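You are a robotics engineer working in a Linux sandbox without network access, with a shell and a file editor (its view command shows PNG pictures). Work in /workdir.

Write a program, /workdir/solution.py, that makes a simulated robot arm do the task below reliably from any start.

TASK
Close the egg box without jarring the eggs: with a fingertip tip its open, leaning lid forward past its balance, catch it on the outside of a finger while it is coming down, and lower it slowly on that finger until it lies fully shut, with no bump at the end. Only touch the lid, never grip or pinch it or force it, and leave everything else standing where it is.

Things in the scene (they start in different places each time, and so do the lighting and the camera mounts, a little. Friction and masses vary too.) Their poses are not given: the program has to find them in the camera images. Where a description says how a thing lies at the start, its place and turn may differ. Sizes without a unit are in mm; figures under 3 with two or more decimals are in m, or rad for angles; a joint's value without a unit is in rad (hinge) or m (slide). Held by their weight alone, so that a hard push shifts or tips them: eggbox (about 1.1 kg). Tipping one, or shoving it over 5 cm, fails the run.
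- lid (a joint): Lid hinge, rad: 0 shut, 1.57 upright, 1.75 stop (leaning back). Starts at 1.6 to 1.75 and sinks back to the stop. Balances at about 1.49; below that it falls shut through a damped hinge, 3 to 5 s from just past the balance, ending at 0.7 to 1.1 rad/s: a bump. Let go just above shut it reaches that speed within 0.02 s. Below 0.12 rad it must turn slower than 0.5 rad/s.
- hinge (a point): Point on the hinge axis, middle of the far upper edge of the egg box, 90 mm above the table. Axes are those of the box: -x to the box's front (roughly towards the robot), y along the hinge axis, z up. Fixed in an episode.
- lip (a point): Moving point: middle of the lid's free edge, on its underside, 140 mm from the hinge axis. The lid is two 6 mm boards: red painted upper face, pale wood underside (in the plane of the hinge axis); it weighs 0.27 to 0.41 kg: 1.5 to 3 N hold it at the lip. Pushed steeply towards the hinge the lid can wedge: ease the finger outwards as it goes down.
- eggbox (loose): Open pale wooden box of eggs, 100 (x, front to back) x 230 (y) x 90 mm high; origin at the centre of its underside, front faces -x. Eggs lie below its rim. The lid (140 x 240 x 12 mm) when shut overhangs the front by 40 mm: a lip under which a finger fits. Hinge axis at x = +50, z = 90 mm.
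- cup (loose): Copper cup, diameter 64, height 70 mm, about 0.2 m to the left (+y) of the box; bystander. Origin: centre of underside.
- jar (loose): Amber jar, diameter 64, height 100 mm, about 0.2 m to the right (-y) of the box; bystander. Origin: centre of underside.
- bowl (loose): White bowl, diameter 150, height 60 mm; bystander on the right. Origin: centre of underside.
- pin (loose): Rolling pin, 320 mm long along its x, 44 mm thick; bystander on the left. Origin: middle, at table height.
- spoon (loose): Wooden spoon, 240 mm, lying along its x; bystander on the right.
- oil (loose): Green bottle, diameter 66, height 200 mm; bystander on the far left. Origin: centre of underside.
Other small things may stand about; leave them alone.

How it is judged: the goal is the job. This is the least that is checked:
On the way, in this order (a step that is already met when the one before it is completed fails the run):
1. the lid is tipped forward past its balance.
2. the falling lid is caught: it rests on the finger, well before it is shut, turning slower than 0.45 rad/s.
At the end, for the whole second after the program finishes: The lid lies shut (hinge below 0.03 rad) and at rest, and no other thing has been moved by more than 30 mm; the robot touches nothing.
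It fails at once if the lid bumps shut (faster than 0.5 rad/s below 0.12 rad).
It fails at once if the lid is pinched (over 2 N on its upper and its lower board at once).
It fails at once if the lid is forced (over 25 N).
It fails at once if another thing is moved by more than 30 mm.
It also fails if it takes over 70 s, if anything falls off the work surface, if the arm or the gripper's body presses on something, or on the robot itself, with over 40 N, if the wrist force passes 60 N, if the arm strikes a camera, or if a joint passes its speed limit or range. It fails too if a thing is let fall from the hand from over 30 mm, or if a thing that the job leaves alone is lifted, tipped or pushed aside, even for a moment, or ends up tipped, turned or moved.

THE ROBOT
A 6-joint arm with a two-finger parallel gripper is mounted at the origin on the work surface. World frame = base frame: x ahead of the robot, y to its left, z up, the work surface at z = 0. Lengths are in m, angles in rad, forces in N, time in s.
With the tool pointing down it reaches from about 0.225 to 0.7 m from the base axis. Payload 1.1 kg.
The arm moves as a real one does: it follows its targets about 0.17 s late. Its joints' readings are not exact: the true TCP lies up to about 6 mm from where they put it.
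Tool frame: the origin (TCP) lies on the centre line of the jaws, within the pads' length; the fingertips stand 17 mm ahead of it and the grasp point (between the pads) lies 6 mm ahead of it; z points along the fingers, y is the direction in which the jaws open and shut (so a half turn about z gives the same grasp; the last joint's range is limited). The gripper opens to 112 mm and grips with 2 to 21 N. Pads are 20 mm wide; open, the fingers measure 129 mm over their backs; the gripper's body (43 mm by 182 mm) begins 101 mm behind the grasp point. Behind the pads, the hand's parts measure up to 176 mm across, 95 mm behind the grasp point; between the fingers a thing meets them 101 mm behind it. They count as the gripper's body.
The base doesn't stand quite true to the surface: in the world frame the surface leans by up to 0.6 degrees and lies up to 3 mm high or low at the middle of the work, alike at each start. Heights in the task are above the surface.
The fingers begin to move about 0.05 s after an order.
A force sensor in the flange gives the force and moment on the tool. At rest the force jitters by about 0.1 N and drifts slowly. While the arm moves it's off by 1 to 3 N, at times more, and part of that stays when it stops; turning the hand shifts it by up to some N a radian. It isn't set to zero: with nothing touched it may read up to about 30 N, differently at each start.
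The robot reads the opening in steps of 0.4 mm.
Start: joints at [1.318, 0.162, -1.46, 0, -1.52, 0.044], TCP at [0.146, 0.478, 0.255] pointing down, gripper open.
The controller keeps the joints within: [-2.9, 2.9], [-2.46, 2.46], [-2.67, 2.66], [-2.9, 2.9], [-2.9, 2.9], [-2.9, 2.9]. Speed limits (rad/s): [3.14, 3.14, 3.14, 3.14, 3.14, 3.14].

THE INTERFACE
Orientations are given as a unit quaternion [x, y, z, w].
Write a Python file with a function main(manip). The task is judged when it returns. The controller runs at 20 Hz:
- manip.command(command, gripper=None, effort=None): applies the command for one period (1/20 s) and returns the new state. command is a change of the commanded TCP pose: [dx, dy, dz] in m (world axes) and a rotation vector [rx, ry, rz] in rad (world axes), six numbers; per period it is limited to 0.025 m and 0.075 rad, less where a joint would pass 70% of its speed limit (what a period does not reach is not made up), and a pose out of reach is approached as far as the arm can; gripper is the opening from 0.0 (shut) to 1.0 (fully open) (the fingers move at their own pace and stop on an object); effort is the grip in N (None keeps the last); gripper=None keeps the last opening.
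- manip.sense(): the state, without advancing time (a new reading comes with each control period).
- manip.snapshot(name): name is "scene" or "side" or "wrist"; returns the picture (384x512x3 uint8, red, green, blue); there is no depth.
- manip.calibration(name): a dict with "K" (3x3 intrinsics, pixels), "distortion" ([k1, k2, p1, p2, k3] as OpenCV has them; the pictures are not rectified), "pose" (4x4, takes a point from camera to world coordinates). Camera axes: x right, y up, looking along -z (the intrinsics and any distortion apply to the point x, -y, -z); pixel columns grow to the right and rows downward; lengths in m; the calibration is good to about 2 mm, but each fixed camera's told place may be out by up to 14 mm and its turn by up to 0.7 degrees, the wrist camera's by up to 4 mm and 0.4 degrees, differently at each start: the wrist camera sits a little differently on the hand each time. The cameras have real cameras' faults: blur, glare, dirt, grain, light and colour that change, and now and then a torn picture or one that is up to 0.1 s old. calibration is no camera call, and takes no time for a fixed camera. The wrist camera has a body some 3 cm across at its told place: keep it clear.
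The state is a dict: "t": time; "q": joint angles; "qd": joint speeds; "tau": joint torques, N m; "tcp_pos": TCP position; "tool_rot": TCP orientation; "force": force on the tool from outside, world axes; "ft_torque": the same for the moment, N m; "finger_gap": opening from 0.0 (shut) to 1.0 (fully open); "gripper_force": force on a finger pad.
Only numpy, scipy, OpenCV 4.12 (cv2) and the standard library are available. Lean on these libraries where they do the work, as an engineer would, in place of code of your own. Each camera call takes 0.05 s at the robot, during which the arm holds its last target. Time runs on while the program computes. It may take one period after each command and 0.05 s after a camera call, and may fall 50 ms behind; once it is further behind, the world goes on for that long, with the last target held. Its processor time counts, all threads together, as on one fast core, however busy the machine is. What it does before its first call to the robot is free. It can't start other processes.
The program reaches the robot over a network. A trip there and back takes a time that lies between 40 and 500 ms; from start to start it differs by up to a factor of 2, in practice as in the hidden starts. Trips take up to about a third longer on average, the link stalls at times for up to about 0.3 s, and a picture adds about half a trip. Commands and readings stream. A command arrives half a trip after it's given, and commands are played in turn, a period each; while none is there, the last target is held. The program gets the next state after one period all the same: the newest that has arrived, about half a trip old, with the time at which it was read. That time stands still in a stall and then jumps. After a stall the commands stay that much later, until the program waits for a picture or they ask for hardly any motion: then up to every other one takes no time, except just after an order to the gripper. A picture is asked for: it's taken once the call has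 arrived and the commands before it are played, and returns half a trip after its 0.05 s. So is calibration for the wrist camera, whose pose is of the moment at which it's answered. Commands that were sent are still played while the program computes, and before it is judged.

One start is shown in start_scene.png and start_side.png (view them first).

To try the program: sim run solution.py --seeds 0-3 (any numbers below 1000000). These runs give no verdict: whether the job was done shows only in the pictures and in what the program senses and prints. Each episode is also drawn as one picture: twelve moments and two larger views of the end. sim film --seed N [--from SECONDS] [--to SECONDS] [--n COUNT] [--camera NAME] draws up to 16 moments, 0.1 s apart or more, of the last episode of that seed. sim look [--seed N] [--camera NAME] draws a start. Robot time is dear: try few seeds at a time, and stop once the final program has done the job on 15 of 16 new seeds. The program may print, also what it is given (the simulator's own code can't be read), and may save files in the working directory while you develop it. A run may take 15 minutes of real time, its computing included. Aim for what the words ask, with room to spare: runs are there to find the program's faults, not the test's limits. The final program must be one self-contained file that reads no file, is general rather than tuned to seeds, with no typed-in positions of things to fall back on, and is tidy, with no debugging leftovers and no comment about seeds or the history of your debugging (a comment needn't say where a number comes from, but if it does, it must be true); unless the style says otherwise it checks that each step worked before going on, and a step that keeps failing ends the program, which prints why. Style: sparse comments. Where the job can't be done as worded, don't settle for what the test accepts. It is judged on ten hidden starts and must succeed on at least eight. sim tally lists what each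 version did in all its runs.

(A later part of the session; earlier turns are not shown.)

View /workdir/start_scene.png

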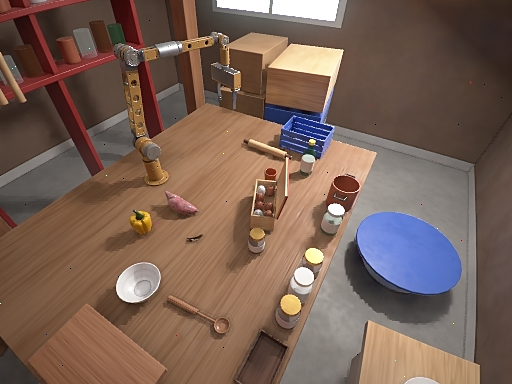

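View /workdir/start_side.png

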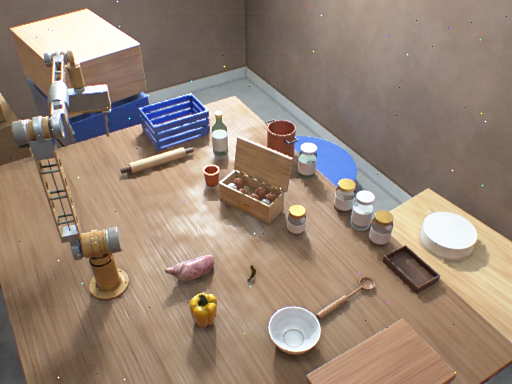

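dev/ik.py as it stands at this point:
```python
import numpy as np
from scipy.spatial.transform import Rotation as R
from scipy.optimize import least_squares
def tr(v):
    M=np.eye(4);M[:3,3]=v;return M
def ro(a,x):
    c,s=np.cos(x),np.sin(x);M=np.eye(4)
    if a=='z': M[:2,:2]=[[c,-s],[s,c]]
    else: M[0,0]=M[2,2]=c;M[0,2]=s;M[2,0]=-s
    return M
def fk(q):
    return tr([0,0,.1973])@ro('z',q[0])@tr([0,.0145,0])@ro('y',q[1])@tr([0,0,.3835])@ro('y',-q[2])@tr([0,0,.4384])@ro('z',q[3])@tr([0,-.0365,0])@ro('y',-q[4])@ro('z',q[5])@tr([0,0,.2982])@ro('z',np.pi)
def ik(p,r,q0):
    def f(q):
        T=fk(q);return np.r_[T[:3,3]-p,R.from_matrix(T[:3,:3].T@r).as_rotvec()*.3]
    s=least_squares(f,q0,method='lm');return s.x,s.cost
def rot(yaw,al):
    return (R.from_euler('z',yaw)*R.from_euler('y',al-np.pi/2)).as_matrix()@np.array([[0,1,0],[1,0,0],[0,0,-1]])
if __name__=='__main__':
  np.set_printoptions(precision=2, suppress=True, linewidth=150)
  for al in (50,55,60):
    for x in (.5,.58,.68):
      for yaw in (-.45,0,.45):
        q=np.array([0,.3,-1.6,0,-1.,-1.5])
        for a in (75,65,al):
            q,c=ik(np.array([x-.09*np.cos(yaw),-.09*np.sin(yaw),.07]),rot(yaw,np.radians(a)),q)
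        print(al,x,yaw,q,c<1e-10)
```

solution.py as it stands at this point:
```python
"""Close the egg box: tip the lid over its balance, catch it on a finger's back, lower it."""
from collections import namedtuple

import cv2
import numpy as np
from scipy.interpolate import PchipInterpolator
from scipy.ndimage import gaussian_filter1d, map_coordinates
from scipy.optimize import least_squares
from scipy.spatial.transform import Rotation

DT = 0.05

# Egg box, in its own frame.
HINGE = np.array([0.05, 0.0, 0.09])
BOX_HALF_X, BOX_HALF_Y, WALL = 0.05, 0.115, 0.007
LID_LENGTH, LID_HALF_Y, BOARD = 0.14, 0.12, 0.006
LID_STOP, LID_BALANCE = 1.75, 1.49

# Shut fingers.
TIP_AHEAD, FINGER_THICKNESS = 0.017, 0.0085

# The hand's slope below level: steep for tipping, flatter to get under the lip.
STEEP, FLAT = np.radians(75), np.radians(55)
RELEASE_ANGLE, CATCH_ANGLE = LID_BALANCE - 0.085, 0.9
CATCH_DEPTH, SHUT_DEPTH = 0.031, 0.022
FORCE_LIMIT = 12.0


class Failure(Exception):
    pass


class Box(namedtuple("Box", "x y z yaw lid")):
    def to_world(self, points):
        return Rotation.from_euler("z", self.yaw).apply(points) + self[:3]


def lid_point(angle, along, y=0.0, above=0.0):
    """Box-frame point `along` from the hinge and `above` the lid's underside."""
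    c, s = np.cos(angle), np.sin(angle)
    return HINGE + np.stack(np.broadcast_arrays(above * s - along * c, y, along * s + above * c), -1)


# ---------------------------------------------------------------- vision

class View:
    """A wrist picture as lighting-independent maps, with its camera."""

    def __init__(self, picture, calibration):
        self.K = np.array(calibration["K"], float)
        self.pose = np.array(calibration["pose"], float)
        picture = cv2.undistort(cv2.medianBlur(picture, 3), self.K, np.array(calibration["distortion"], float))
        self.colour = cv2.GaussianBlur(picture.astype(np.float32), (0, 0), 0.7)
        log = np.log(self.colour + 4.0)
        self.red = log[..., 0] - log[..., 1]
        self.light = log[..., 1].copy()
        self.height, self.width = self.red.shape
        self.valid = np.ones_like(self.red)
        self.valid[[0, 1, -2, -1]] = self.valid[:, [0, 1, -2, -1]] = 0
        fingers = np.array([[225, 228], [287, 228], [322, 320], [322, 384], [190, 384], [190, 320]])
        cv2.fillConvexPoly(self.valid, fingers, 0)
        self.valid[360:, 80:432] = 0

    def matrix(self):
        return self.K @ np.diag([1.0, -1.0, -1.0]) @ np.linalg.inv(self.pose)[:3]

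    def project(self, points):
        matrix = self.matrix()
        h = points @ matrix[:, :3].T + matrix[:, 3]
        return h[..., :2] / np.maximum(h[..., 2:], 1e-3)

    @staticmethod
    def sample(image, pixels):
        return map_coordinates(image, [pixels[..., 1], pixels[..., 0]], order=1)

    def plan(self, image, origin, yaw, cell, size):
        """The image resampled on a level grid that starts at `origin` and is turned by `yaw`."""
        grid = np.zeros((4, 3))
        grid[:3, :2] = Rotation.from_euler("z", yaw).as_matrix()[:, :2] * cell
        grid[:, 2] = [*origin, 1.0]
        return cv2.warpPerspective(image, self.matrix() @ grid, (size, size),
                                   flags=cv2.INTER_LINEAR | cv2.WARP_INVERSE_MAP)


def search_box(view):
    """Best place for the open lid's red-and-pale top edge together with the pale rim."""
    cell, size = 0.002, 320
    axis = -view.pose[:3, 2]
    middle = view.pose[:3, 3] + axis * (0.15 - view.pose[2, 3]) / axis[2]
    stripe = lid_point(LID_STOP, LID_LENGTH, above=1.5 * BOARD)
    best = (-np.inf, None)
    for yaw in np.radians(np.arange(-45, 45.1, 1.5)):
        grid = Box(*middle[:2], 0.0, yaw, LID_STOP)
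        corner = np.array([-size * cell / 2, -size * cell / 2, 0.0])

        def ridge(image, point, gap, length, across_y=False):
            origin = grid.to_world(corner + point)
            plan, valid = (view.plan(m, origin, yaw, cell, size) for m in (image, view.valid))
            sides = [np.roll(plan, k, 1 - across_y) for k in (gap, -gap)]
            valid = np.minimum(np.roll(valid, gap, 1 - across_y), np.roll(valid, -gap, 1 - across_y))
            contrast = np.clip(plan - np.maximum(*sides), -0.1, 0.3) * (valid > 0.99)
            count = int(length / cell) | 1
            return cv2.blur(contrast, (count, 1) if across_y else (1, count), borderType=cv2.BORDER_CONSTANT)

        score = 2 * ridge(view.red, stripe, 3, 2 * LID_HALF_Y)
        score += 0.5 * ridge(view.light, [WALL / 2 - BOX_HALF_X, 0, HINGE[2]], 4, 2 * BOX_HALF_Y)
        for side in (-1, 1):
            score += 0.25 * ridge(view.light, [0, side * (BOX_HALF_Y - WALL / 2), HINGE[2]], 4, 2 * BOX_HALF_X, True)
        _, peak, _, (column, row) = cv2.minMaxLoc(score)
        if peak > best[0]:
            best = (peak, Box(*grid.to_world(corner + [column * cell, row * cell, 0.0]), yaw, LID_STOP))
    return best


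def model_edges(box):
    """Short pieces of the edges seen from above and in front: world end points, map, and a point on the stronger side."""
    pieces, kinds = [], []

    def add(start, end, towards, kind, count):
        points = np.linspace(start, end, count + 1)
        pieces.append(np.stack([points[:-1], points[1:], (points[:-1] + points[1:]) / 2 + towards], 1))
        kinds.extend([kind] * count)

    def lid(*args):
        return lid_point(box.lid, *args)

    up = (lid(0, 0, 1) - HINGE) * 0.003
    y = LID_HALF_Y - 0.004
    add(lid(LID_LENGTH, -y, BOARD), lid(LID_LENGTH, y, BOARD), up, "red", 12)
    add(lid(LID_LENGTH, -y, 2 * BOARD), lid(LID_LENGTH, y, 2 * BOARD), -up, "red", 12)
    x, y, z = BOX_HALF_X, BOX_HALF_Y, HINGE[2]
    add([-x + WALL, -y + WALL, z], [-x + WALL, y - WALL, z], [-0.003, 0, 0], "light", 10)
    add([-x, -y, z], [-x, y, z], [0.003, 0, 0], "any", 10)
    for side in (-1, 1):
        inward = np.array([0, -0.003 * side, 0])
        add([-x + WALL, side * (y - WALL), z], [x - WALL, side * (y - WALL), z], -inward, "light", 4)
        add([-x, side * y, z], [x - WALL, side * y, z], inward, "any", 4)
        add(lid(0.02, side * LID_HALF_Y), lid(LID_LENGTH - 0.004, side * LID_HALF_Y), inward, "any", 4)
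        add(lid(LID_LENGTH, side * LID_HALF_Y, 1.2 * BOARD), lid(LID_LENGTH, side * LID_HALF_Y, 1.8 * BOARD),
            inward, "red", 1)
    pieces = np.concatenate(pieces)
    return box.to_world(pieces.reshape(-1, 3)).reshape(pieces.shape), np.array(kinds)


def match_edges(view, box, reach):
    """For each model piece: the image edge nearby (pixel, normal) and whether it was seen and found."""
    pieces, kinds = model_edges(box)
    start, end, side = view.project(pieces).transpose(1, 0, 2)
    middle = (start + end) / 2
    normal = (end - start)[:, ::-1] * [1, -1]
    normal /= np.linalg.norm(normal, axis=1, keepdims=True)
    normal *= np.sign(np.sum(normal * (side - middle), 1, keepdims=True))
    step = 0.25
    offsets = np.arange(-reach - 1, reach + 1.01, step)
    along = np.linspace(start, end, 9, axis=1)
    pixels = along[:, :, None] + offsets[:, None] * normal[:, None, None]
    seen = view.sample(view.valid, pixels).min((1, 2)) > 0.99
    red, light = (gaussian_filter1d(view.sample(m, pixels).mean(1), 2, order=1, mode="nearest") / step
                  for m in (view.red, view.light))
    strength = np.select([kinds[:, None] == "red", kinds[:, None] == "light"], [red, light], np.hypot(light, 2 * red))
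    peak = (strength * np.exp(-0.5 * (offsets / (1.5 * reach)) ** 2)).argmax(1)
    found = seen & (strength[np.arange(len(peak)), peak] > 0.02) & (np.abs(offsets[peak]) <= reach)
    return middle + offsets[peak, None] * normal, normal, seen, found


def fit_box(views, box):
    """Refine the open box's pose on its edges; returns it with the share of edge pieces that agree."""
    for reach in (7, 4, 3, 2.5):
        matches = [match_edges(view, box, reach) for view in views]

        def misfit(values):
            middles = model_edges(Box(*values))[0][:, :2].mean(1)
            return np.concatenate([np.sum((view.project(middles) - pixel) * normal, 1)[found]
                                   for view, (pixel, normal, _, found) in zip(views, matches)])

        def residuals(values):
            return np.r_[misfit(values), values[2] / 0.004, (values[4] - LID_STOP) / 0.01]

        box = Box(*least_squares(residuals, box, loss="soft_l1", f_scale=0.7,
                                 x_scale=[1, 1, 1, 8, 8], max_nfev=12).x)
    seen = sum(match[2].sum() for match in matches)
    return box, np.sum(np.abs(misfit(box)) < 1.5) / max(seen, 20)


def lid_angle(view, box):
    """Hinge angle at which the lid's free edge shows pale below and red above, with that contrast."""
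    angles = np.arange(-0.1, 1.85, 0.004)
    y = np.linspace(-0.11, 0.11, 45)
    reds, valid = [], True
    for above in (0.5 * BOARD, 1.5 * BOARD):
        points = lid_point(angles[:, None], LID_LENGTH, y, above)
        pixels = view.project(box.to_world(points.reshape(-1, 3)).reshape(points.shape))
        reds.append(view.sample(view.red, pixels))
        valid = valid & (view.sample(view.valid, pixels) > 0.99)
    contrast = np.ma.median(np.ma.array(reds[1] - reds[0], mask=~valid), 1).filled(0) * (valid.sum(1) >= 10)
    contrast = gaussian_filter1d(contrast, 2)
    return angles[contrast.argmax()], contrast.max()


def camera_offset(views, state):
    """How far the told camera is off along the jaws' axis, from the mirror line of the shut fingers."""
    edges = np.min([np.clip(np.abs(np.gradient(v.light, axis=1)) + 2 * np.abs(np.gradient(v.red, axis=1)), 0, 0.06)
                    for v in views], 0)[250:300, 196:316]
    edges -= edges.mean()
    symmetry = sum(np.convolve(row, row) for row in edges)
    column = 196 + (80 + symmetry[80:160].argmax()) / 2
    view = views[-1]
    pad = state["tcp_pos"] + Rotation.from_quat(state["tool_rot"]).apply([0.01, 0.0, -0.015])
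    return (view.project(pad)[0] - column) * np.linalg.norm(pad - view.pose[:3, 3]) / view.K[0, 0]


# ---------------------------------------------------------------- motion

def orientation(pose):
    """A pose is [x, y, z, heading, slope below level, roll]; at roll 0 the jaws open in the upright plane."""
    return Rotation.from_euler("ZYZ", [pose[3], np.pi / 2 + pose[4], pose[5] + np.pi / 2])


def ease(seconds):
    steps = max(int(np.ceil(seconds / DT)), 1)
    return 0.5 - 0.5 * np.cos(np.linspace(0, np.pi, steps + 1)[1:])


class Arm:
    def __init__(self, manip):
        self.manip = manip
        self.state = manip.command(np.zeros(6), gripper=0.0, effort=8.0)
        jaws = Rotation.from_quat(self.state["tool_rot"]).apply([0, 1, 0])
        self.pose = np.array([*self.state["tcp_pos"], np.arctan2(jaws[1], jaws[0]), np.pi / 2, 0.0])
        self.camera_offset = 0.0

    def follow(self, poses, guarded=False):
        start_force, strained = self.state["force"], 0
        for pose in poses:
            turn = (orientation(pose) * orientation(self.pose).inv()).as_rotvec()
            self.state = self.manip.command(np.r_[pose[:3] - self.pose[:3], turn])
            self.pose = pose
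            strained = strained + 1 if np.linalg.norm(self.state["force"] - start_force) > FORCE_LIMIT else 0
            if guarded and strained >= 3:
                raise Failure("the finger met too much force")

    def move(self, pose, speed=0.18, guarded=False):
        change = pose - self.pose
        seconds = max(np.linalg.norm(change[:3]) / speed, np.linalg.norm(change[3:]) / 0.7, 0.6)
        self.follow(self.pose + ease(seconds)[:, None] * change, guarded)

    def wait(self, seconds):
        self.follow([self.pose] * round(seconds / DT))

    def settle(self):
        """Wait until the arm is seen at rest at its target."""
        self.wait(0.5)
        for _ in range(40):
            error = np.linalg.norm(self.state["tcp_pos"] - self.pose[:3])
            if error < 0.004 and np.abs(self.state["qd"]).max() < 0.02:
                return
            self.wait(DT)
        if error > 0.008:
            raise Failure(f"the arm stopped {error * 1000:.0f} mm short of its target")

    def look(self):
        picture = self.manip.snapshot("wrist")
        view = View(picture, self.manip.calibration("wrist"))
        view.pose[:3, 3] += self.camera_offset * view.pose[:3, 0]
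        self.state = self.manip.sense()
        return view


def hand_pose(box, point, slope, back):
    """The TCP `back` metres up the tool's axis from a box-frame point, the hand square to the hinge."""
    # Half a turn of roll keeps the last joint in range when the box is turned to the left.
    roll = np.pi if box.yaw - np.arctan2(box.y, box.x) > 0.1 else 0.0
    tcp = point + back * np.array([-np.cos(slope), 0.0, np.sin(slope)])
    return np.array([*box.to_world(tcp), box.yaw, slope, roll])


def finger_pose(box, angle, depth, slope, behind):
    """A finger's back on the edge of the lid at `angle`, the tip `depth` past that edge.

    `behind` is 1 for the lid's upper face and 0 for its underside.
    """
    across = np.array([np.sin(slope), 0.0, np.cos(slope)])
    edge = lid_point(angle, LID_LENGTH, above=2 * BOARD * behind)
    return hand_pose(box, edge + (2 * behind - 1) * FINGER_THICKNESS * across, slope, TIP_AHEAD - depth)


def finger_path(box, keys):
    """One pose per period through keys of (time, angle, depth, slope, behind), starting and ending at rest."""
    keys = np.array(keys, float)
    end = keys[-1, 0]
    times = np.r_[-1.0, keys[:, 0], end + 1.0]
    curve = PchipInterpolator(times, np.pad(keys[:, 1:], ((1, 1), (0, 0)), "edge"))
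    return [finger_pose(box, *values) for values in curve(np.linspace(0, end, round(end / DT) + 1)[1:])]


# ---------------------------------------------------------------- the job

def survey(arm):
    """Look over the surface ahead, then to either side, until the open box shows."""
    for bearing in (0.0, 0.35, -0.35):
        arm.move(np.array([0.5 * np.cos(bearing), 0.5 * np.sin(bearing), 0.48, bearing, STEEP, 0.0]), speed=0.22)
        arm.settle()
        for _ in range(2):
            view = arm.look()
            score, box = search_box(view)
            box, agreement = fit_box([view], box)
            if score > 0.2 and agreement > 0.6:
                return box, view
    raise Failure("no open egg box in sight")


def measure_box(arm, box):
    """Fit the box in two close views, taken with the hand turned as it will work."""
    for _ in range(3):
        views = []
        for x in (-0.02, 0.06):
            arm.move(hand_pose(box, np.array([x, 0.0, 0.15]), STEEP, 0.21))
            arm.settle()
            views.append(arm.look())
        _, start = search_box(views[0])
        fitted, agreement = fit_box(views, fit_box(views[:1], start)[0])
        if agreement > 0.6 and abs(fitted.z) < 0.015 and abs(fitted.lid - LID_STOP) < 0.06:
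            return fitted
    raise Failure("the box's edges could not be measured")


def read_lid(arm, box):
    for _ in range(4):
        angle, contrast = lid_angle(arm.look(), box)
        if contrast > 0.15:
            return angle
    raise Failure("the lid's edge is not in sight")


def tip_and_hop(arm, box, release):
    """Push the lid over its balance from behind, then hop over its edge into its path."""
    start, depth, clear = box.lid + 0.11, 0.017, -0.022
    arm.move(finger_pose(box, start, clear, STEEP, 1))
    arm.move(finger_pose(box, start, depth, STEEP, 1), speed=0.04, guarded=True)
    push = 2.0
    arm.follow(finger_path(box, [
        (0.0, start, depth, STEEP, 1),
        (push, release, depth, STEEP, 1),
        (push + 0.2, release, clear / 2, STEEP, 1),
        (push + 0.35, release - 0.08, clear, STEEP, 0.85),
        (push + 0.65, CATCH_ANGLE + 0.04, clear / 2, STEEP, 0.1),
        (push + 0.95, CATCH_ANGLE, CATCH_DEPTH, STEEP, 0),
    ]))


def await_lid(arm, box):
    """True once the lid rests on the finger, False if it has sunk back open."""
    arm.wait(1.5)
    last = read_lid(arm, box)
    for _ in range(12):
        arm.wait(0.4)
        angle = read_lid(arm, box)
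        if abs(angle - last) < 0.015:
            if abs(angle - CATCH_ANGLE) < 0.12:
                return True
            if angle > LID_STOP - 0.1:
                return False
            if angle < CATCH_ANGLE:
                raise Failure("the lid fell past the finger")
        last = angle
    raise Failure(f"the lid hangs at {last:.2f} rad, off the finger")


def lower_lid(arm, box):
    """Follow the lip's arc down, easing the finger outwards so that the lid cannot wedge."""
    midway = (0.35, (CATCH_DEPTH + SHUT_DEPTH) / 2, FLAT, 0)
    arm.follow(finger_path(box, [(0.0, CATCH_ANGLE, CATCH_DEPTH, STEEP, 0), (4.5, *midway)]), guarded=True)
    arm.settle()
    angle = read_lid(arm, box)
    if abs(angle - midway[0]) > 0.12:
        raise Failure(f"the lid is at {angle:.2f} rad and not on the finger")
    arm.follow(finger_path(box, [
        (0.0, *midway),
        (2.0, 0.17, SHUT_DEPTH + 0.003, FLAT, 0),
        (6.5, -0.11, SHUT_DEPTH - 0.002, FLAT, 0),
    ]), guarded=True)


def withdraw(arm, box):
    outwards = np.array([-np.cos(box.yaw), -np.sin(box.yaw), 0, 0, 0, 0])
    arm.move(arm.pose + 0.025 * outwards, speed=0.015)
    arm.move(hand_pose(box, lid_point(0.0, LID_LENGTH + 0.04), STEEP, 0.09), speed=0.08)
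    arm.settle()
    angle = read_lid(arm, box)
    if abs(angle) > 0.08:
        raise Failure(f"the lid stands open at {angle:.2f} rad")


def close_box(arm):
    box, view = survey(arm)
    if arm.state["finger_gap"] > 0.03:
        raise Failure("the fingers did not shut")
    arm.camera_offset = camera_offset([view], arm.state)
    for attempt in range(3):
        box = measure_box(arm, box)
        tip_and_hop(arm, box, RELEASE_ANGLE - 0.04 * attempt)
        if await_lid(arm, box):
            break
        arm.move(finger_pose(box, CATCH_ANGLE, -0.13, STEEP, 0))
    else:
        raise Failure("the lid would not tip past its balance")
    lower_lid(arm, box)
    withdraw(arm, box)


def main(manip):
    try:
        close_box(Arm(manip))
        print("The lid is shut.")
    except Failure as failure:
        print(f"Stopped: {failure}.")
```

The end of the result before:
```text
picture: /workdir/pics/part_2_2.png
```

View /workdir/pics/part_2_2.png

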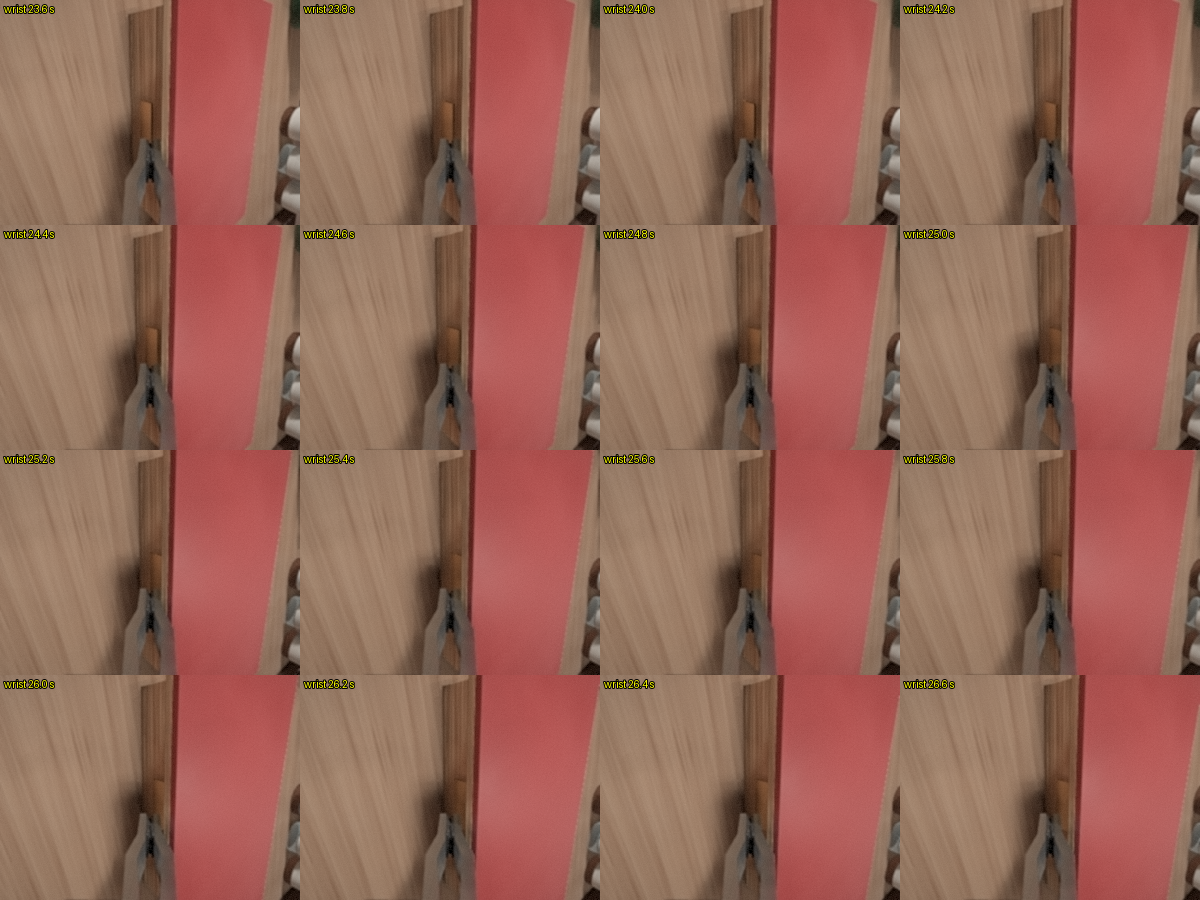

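```bash
cd /workdir; cat > dev/an2.py <<'E'
import sys; sys.path[:0]=['/workdir','/workdir/dev']
from solution import *
from ik import fk
import pickle,glob,os
np.set_printoptions(precision=2, suppress=True, linewidth=170)
fs=sorted(glob.glob('dev/data/r_*.pkl'),key=os.path.getmtime)[-int(sys.argv[1]):]
ims=[]
for f in fs:
    L=pickle.load(open(f,'rb')); ev={e[0]:e for e in L['ev']}
    if 'withdraw' not in ev: print(f,'INCOMPLETE'); continue
    b=Box(*ev['measure_box'][4]); Rb=Rotation.from_euler('z',b.yaw).inv(); S=[c[1] for c in L['cmd']]
    def ang(T):
        u=Rb.apply(T[:3,1]); u*=np.sign(u[0]); p=Rb.apply(T[:3,3]-b[:3])+.0085*u-HINGE
        return np.arctan2(u[0],u[2])+np.arcsin(p@u/.14)
    e=ev['lower_lid']; I=range(e[1],e[2])
    a=np.array([ang(fk(S[i]['q'])) for i in I]); w=np.array([(ang(fk(S[i]['q']+1e-3*S[i]['qd']))-ang(fk(S[i]['q'])))/1e-3 for i in I])
    F=np.array([S[i]['force'] for i in I]); dF=np.linalg.norm(F-F[0],axis=1).max()
    h=ev['tip_and_hop'][2]; t=np.array([s['t'] for s in S]); A=np.array([Rb.apply(s['tcp_pos']-b[:3]) for s in S]); Fx=np.array([Rb.apply(s['force'])[0] for s in S])
    k=h-5+np.argmax(A[h-5:h+40,2]<A[h+28,2]+.012)
    r=range(k+8,ev['await_lid'][2]-4); step=[Fx[i-4:i].mean()-Fx[i:i+4].mean() for i in r]; j=r[int(np.argmax(step))]
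    q=np.array([s['q'] for s in S])
    print(os.path.basename(f),np.array(b),'w<.15: %.3f  w all %.3f dF %.1f  catch margin %.2f (step %.1f) max stall %.2f'%(np.abs(w[a<.15]).max(),np.abs(w).max(),dF,t[j]-t[k],max(step),np.diff(t[h-60:h+20]).max()),'|q|max',np.abs(q).max(0)[[2,5]],
      'lid',[x[4] for x in L['ev'] if x[0]=='lid_angle'],'tries',sum(x[0]=='tip_and_hop' for x in L['ev']))
    sh=L['shots']; ims.append(np.hstack([np.clip(sh[i][0]*(120/sh[i][0].mean()),0,255).astype(np.uint8)[:,96:416] for i in (1,-3,-2,-1)]))
if len(ims)%2: ims.append(ims[0]*0)
cv2.imwrite('dev/a.png',cv2.resize(np.vstack([np.hstack(ims[i:i+2]) for i in range(0,len(ims),2)])[...,::-1],None,fx=.75,fy=.75,interpolation=cv2.INTER_AREA))
E
sim run dev/logged.py --seeds 3-8 | grep -v -e fit_box -e lid_angle -e None -e search_box; python3 dev/an2.py 7
```

View /workdir/dev/a.png

```text
seed 3: ran (32.84 s, 1.09 s of it while the program computed)
  peaks (forces smoothed over 0.04 s; joint_speed as a share of its limit): {'wrist_N': 2.68, 'joint_speed': 0.35}
  printed:
    3.4 camera_offset -0.0006
    7.3 measure_box [0.6425, -0.1009, -0.0034, -0.0891, 1.7614]
    15.3 await_lid 1.0
    The lid is shut.
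    key 938960
seed 4: ran (33.05 s, 1.14 s of it while the program computed)
  peaks (forces smoothed over 0.04 s; joint_speed as a share of its limit): {'wrist_N': 4.62, 'joint_speed': 0.31}
  printed:
    3.4 camera_offset -0.0004
    7.1 measure_box [0.5841, 0.004, -0.0052, -0.3266, 1.7484]
    15.2 await_lid 1.0
    The lid is shut.
    key 934761
seed 5: ran (33.11 s, 1.07 s of it while the program computed)
  peaks (forces smoothed over 0.04 s; joint_speed as a share of its limit): {'wrist_N': 3.87, 'joint_speed': 0.31}
  printed:
    3.5 camera_offset -0.0014
    7.4 measure_box [0.6266, 0.0069, -0.004, -0.3634, 1.75]
    15.3 await_lid 1.0
    The lid is shut.
    key 930638
seed 6: ran (33.24 s, 1.12 s of it while the program computed)
  peaks (forces smoothed over 0.04 s; joint_speed as a share of its limit): {'wrist_N': 2.42, 'joint_speed': 0.31}
  printed:
    3.5 camera_offset -0.0016
    7.2 measure_box [0.5772, -0.0666, -0.0021, -0.0383, 1.7612]
    15.4 await_lid 1.0
    The lid is shut.
    key 924192
seed 7: ran (33.8 s, 1.2 s of it while the program computed)
  peaks (forces smoothed over 0.04 s; joint_speed as a share of its limit): {'wrist_N': 2.32, 'joint_speed': 0.32}
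  printed:
    3.4 camera_offset 0.0008
    7.4 measure_box [0.6352, 0.0991, -0.0003, -0.324, 1.7436]
    16.1 await_lid 1.0
    The lid is shut.
    key 910617
seed 8: ran (34.03 s, 1.13 s of it while the program computed)
  peaks (forces smoothed over 0.04 s; joint_speed as a share of its limit): {'wrist_N': 3.25, 'joint_speed': 0.31}
  printed:
    3.5 camera_offset 0.0012
    7.3 measure_box [0.5461, 0.0361, -0.0031, 0.0668, 1.7543]
    16.2 await_lid 1.0
    The lid is shut.
    key 957025
seed 3 drawn, picture: /workdir/pics/film_16_3.png
seed 4 drawn, picture: /workdir/pics/film_16_4.png
seed 5 drawn, picture: /workdir/pics/film_16_5.png
seed 6 drawn, picture: /workdir/pics/film_16_6.png
seed 7 drawn, picture: /workdir/pics/film_16_7.png
seed 8 drawn, picture: /workdir/pics/film_16_8.png
6 run
r_936540.pkl [ 0.53  0.03 -0.   -0.16  1.75] w<.15: 0.133  w all 0.186 dF 3.2  catch margin 1.05 (step 2.0) max stall 0.08 |q|max [2.51 1.52] lid [[0.896, 0.3873], [0.9, 0.3846], [0.356, 0.5582], [0.004, 0.3611]] tries 1
r_924192.pkl [ 0.58 -0.07 -0.   -0.04  1.76] w<.15: 0.140  w all 0.188 dF 3.7  catch margin 1.77 (step 1.9) max stall 0.16 |q|max [2.36 1.77] lid [[0.896, 0.7481], [0.896, 0.7446], [0.352, 0.801], [0.02, 0.5071]] tries 1
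r_938960.pkl [ 0.64 -0.1  -0.   -0.09  1.76] w<.15: 0.154  w all 0.189 dF 4.2  catch margin 1.14 (step 2.2) max stall 0.12 |q|max [2.19 1.73] lid [[0.896, 0.8649], [0.896, 0.8621], [0.352, 0.9131], [0.016, 0.613]] tries 1
r_934761.pkl [ 0.58  0.   -0.01 -0.33  1.75] w<.15: 0.126  w all 0.187 dF 4.5  catch margin 1.66 (step 1.3) max stall 0.11 |q|max [2.36 1.52] lid [[0.9, 0.8902], [0.9, 0.8878], [0.352, 0.927], [0.008, 0.5492]] tries 1
r_930638.pkl [ 0.63  0.01 -0.   -0.36  1.75] w<.15: 0.121  w all 0.186 dF 5.0  catch margin 1.05 (step 1.8) max stall 0.08 |q|max [2.23 1.52] lid [[0.9, 0.8341], [0.9, 0.8272], [0.352, 1.1373], [0.0, 0.5731]] tries 1
r_957025.pkl [ 0.55  0.04 -0.    0.07  1.75] w<.15: 0.125  w all 0.189 dF 3.7  catch margin 1.67 (step 1.1) max stall 0.19 |q|max [2.47 1.53] lid [[1.052, 0.6019], [0.9, 0.8432], [0.9, 0.8464], [0.356, 0.859], [0.004, 0.4742]] tries 1
r_910617.pkl [ 0.64  0.1  -0.   -0.32  1.74] w<.15: 0.118  w all 0.188 dF 2.5  catch margin 1.47 (step 1.0) max stall 0.28 |q|max [2.13 1.52] lid [[0.98, 0.6791], [0.9, 0.7618], [0.9, 0.7663], [0.352, 0.8609], [-0.004, 0.5804]] tries 1
```

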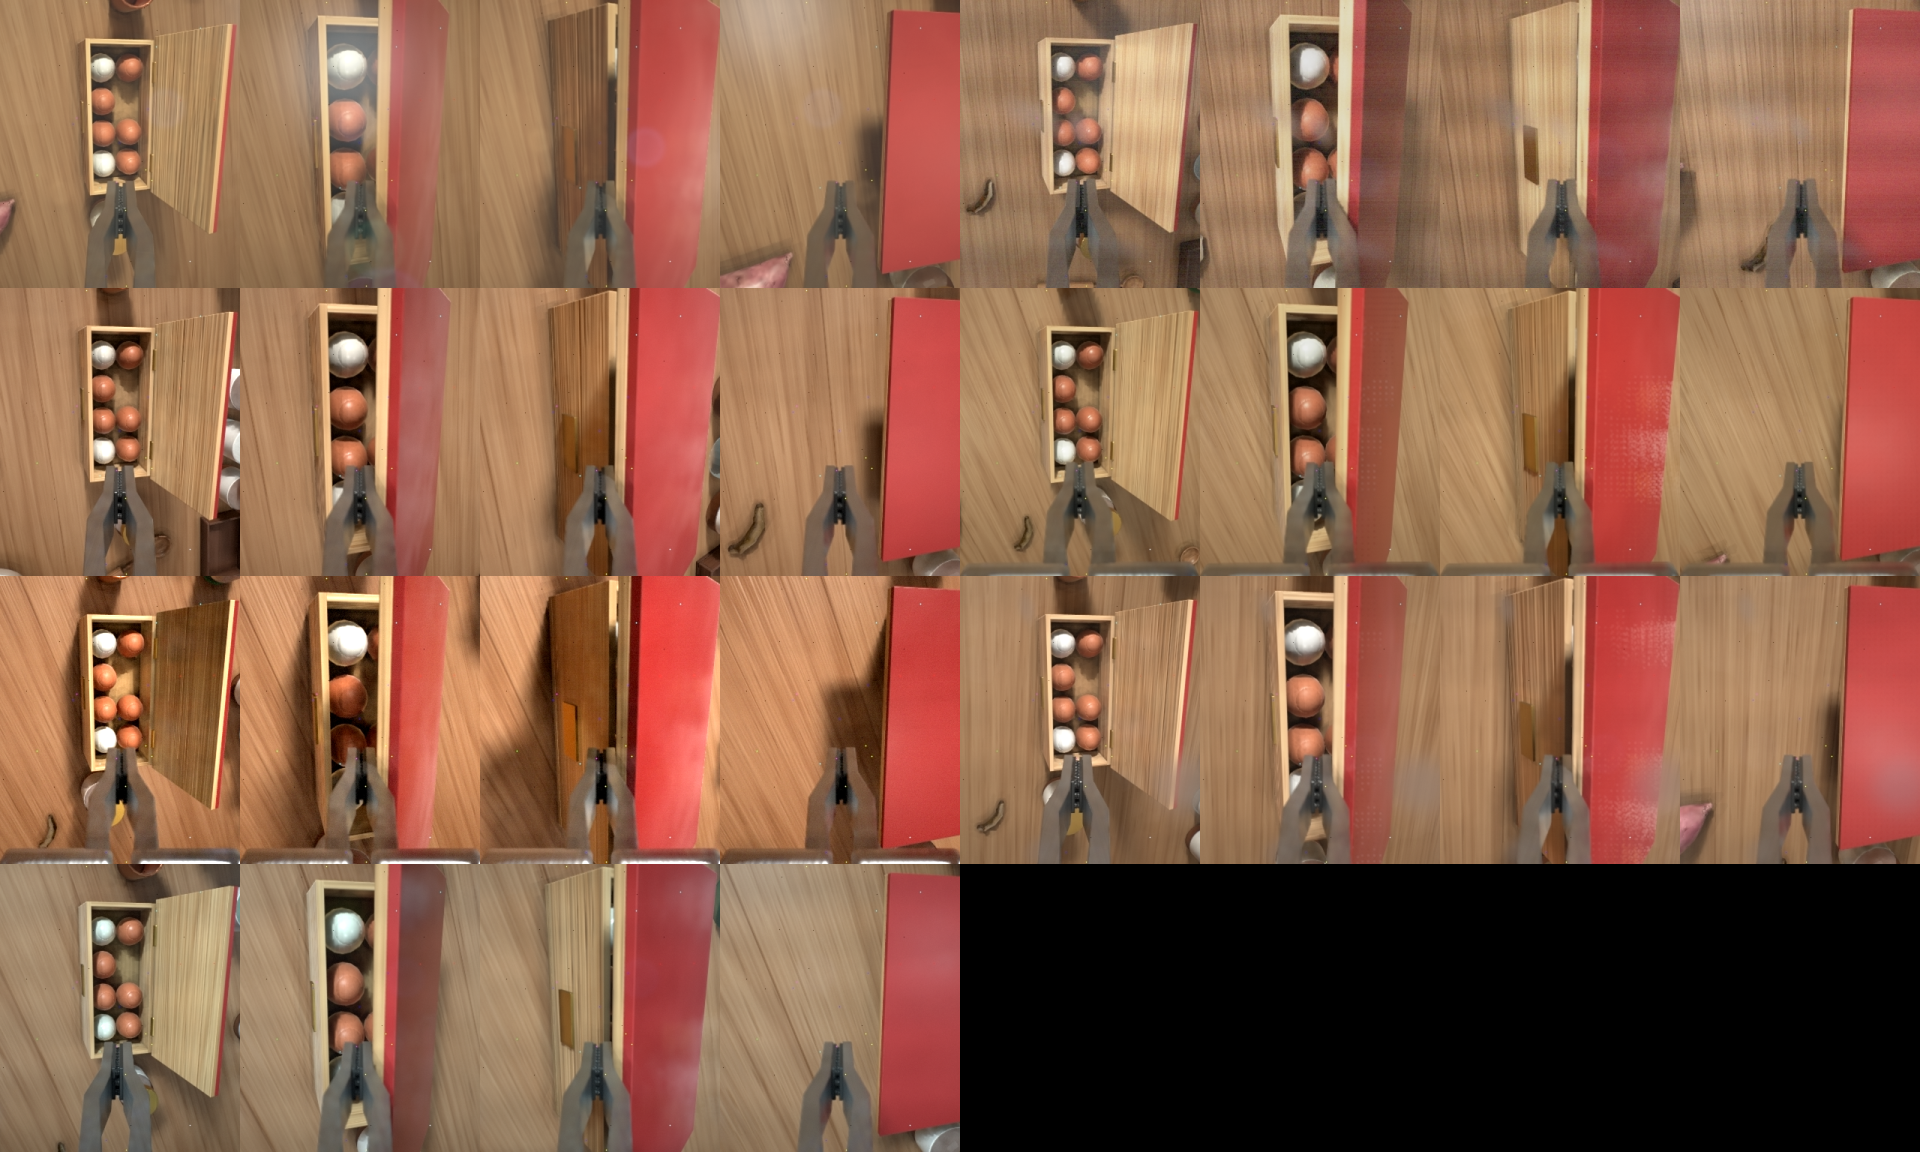

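```bash
cd /workdir; python3 - <<'E'
s=open('solution.py').read()
def rep(a,b):
    global s
    assert s.count(a)==1,a
    s=s.replace(a,b)
rep('''def camera_offset(views, state):''','''def camera_offset(view, state):''')
rep('''    edges = np.min([np.clip(np.abs(np.gradient(v.light, axis=1)) + 2 * np.abs(np.gradient(v.red, axis=1)), 0, 0.06)
                    for v in views], 0)[250:300, 196:316]
    edges -= edges.mean()
''','''    edges = np.abs(np.gradient(view.light, axis=1)) + 2 * np.abs(np.gradient(view.red, axis=1))
    edges = np.minimum(edges[250:300, 196:316], 0.06)
    edges -= edges.mean()
''')
rep("    view = views[-1]\n","")
rep('''    return (view.project(pad)[0] - column) * np.linalg.norm(pad - view.pose[:3, 3]) / view.K[0, 0]
''','''    offset = (view.project(pad)[0] - column) * np.linalg.norm(pad - view.pose[:3, 3]) / view.K[0, 0]
    return offset if abs(offset) < 0.006 else 0.0
''')
rep("camera_offset([view], arm.state)","camera_offset(view, arm.state)")
rep("        self.height, self.width = self.red.shape\n","")
rep('''        fingers = np.array(''','''        # The shut fingers and the gripper's body hide part of every picture.
        fingers = np.array(''')
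rep('''"""Short pieces of the edges seen from above and in front: world end points, map, and a point on the stronger side."""''',
 '''"""Short pieces of the visible edges (two ends, a point on the redder or lighter side) and their kinds."""''')
rep('''def tip_and_hop(''','''def confirm_lid(arm, box, expected, tolerance):
    arm.settle()
    for _ in range(3):
        angle = read_lid(arm, box)
        if abs(angle - expected) < tolerance:
            return angle
    raise Failure(f"the lid is at {angle:.2f} rad where it should be at {expected:.2f}")


def tip_and_hop(''')
rep('''    arm.settle()
    angle = read_lid(arm, box)
    if abs(angle - midway[0]) > 0.12:
        raise Failure(f"the lid is at {angle:.2f} rad and not on the finger")
''','''    confirm_lid(arm, box, midway[0], 0.1)
''')
rep('''    arm.settle()
    angle = read_lid(arm, box)
    if abs(angle) > 0.08:
        raise Failure(f"the lid stands open at {angle:.2f} rad")
''','')
rep('''    withdraw(arm, box)


def main''','''    withdraw(arm, box)
    return confirm_lid(arm, box, 0.0, 0.06)


def main''')
rep('''        close_box(Arm(manip))
        print("The lid is shut.")
''','''        angle = close_box(Arm(manip))
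        print(f"The lid was caught, lowered and is shut (seen at {angle:.3f} rad).")
''')
rep('''RELEASE_ANGLE, CATCH_ANGLE = LID_BALANCE - 0.085, 0.9
''','''RELEASE_ANGLE, CATCH_ANGLE = LID_BALANCE - 0.085, 0.9
# How far the fingertip reaches past the lid's edge.
''')
rep("    # Half a turn","    # Half a turn")
open('solution.py','w').write(s)
E
cat solution.py dev/tail.py > dev/logged.py; sim run dev/logged.py --seeds 9 | grep -v -e search_box
sed 's/RELEASE_ANGLE - 0.04 \* attempt/RELEASE_ANGLE + 0.12 - 0.16 * attempt/' dev/logged.py > dev/retry.py; sim run dev/retry.py --seeds 0 | grep -v -e search_box -e fit_box;  python3 dev/an2.py 2
```

View /workdir/dev/a.png

```text
seed 9: ran (36.14 s, 1.14 s of it while the program computed)
  peaks (forces smoothed over 0.04 s; joint_speed as a share of its limit): {'wrist_N': 3.11, 'joint_speed': 0.31}
  printed:
    3.4 fit_box [0.5483, -0.0898, -0.0019, 0.2054, 1.7548, 0.9273]
    3.4 camera_offset -0.0022
    10.7 fit_box [0.5449, -0.0933, -0.0037, 0.2077, 1.7588, 0.9655]
    10.7 fit_box [0.5451, -0.093, -0.0042, 0.207, 1.7611, 0.9474]
    10.7 measure_box [0.5451, -0.093, -0.0042, 0.207, 1.7611]
    16.3 tip_and_hop None
    17.8 lid_angle [0.9, 0.4578]
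    18.6 lid_angle [0.9, 0.4548]
    18.6 await_lid 1.0
    23.9 lid_angle [0.368, 0.407]
    30.8 lower_lid None
    33.9 withdraw None
    34.4 lid_angle [0.024, 0.2593]
    The lid was caught, lowered and is shut (seen at 0.024 rad).
    key 923059
seed 9 drawn, picture: /workdir/pics/film_17_9.png
1 run
seed 0: ran (16.42 s, 1.11 s of it while the program computed)
  peaks (forces smoothed over 0.04 s; joint_speed as a share of its limit): {'wrist_N': 1.72, 'joint_speed': 0.39}
  printed:
    3.4 camera_offset -0.0016
    7.0 measure_box [0.6005, -0.1506, -0.0032, -0.5102, 1.7599]
    12.7 tip_and_hop None
    14.1 lid_angle [0.652, 0.1889]
    14.8 lid_angle [0.656, 0.2031]
    Stopped: the lid fell past the finger.
    key 920351
seed 0 drawn, picture: /workdir/pics/film_18_0.png
1 run
r_923059.pkl [ 0.55 -0.09 -0.    0.21  1.76] w<.15: 0.130  w all 0.201 dF 5.6  catch margin 0.94 (step 1.4) max stall 0.12 |q|max [2.29 1.52] lid [[0.9, 0.4578], [0.9, 0.4548], [0.368, 0.407], [0.024, 0.2593]] tries 1
dev/data/r_920351.pkl INCOMPLETE
```

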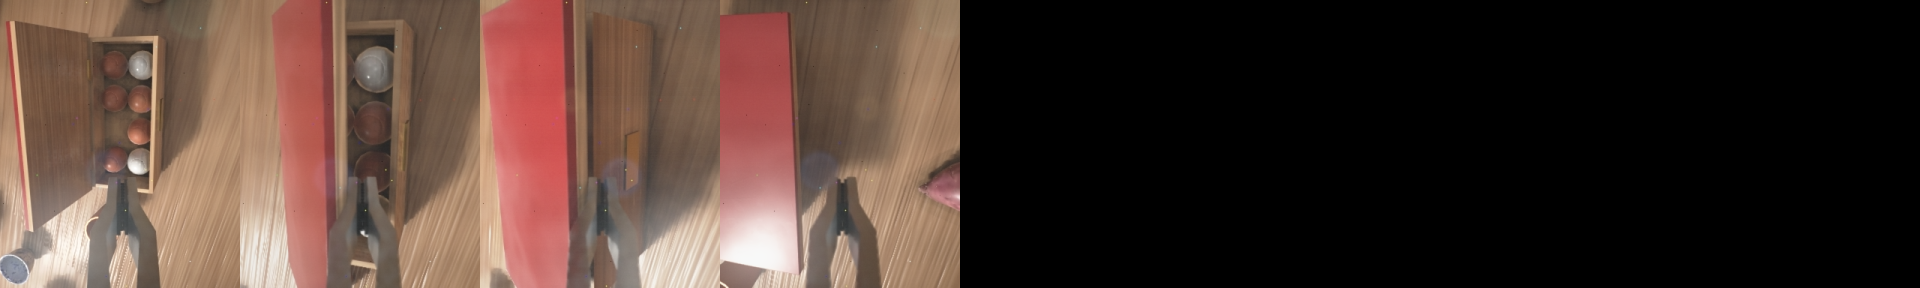

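```bash
cd /workdir; cat > dev/t3.py <<'E'
import sys; sys.path[:0]=['/workdir']
from solution import *
import pickle,glob,os
np.set_printoptions(precision=2, suppress=True, linewidth=200)
def prof(view,box,q):
    angles = np.arange(-0.1, 1.85, 0.004); y = np.linspace(-0.11, 0.11, 45); reds, valid = [], True
    for above in (0.5 * BOARD, 1.5 * BOARD):
        points = lid_point(angles[:, None], LID_LENGTH, y, above)
        pixels = view.project(box.to_world(points.reshape(-1, 3)).reshape(points.shape))
        reds.append(view.sample(view.red, pixels)); valid = valid & (view.sample(view.valid, pixels) > 0.99)
    c=np.array([np.percentile(r[v],q) if v.sum()>=10 else 0 for r,v in zip(reds[1]-reds[0],valid)]); c=gaussian_filter1d(c,2)
    i=c.argmax(); far=np.abs(angles-angles[i])>.15
    return np.array([angles[i],c[i],c[far].max()])
for f in sorted(glob.glob('dev/data/r_*.pkl'),key=os.path.getmtime):
    L=pickle.load(open(f,'rb')); ev={e[0]:e for e in L['ev']}; b=Box(*ev['measure_box'][4])
    for q in (50,25): print(q,*[prof(View(s[0],s[1]),b,q) for s in L['shots'][3:]])
cv2.imwrite('dev/a.png',np.hstack([np.clip(s[0]*(120/s[0].mean()),0,255).astype(np.uint8) for s in L['shots'][:4]])[...,::-1])
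E
python3 dev/t3.py
```

View /workdir/dev/a.png

```text
50 [0.9  0.39 0.01] [0.9  0.38 0.01] [0.36 0.56 0.04] [0.02 0.36 0.  ]
25 [0.9  0.34 0.  ] [0.91 0.34 0.  ] [0.36 0.54 0.03] [0.02 0.35 0.  ]
50 [0.91 0.75 0.12] [0.91 0.74 0.1 ] [0.36 0.8  0.03] [0.04 0.52 0.01]
25 [0.91 0.71 0.07] [0.91 0.7  0.04] [0.36 0.77 0.02] [0.04 0.49 0.  ]
50 [0.9  0.86 0.28] [0.9  0.86 0.27] [0.36 0.91 0.11] [0.03 0.61 0.01]
25 [0.9  0.85 0.02] [0.9  0.85 0.02] [0.36 0.88 0.05] [0.03 0.58 0.01]
50 [0.9  0.89 0.33] [0.9  0.89 0.35] [0.36 0.93 0.04] [0.02 0.55 0.02]
25 [0.9  0.88 0.05] [0.9  0.88 0.05] [0.36 0.92 0.03] [0.02 0.52 0.01]
50 [0.91 0.83 0.3 ] [0.91 0.83 0.29] [0.36 1.14 0.06] [0.02 0.57 0.02]
25 [0.91 0.81 0.02] [0.91 0.81 0.02] [0.36 1.09 0.03] [0.02 0.53 0.01]
50 [1.04 0.6  0.14] [0.89 0.84 0.16] [0.89 0.84 0.16] [0.35 0.86 0.04] [-0.02  0.46  0.02]
25 [1.04 0.52 0.02] [0.89 0.83 0.03] [0.89 0.83 0.02] [0.35 0.84 0.03] [-0.02  0.43  0.  ]
50 [0.98 0.68 0.19] [0.89 0.76 0.2 ] [0.89 0.77 0.2 ] [0.35 0.86 0.02] [-0.02  0.57  0.01]
25 [0.98 0.63 0.02] [0.89 0.73 0.02] [0.89 0.73 0.02] [0.35 0.84 0.01] [-0.02  0.52  0.01]
50 [0.88 0.46 0.05] [0.88 0.46 0.06] [0.35 0.4  0.03] [-0.01  0.24  0.02]
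25 [0.88 0.44 0.02] [0.88 0.44 0.02] [0.35 0.38 0.02] [-0.01  0.15  0.  ]
50 [0.67 0.19 0.04] [0.67 0.21 0.04]
25 [0.66 0.09 0.02] [0.66 0.09 0.02]
```

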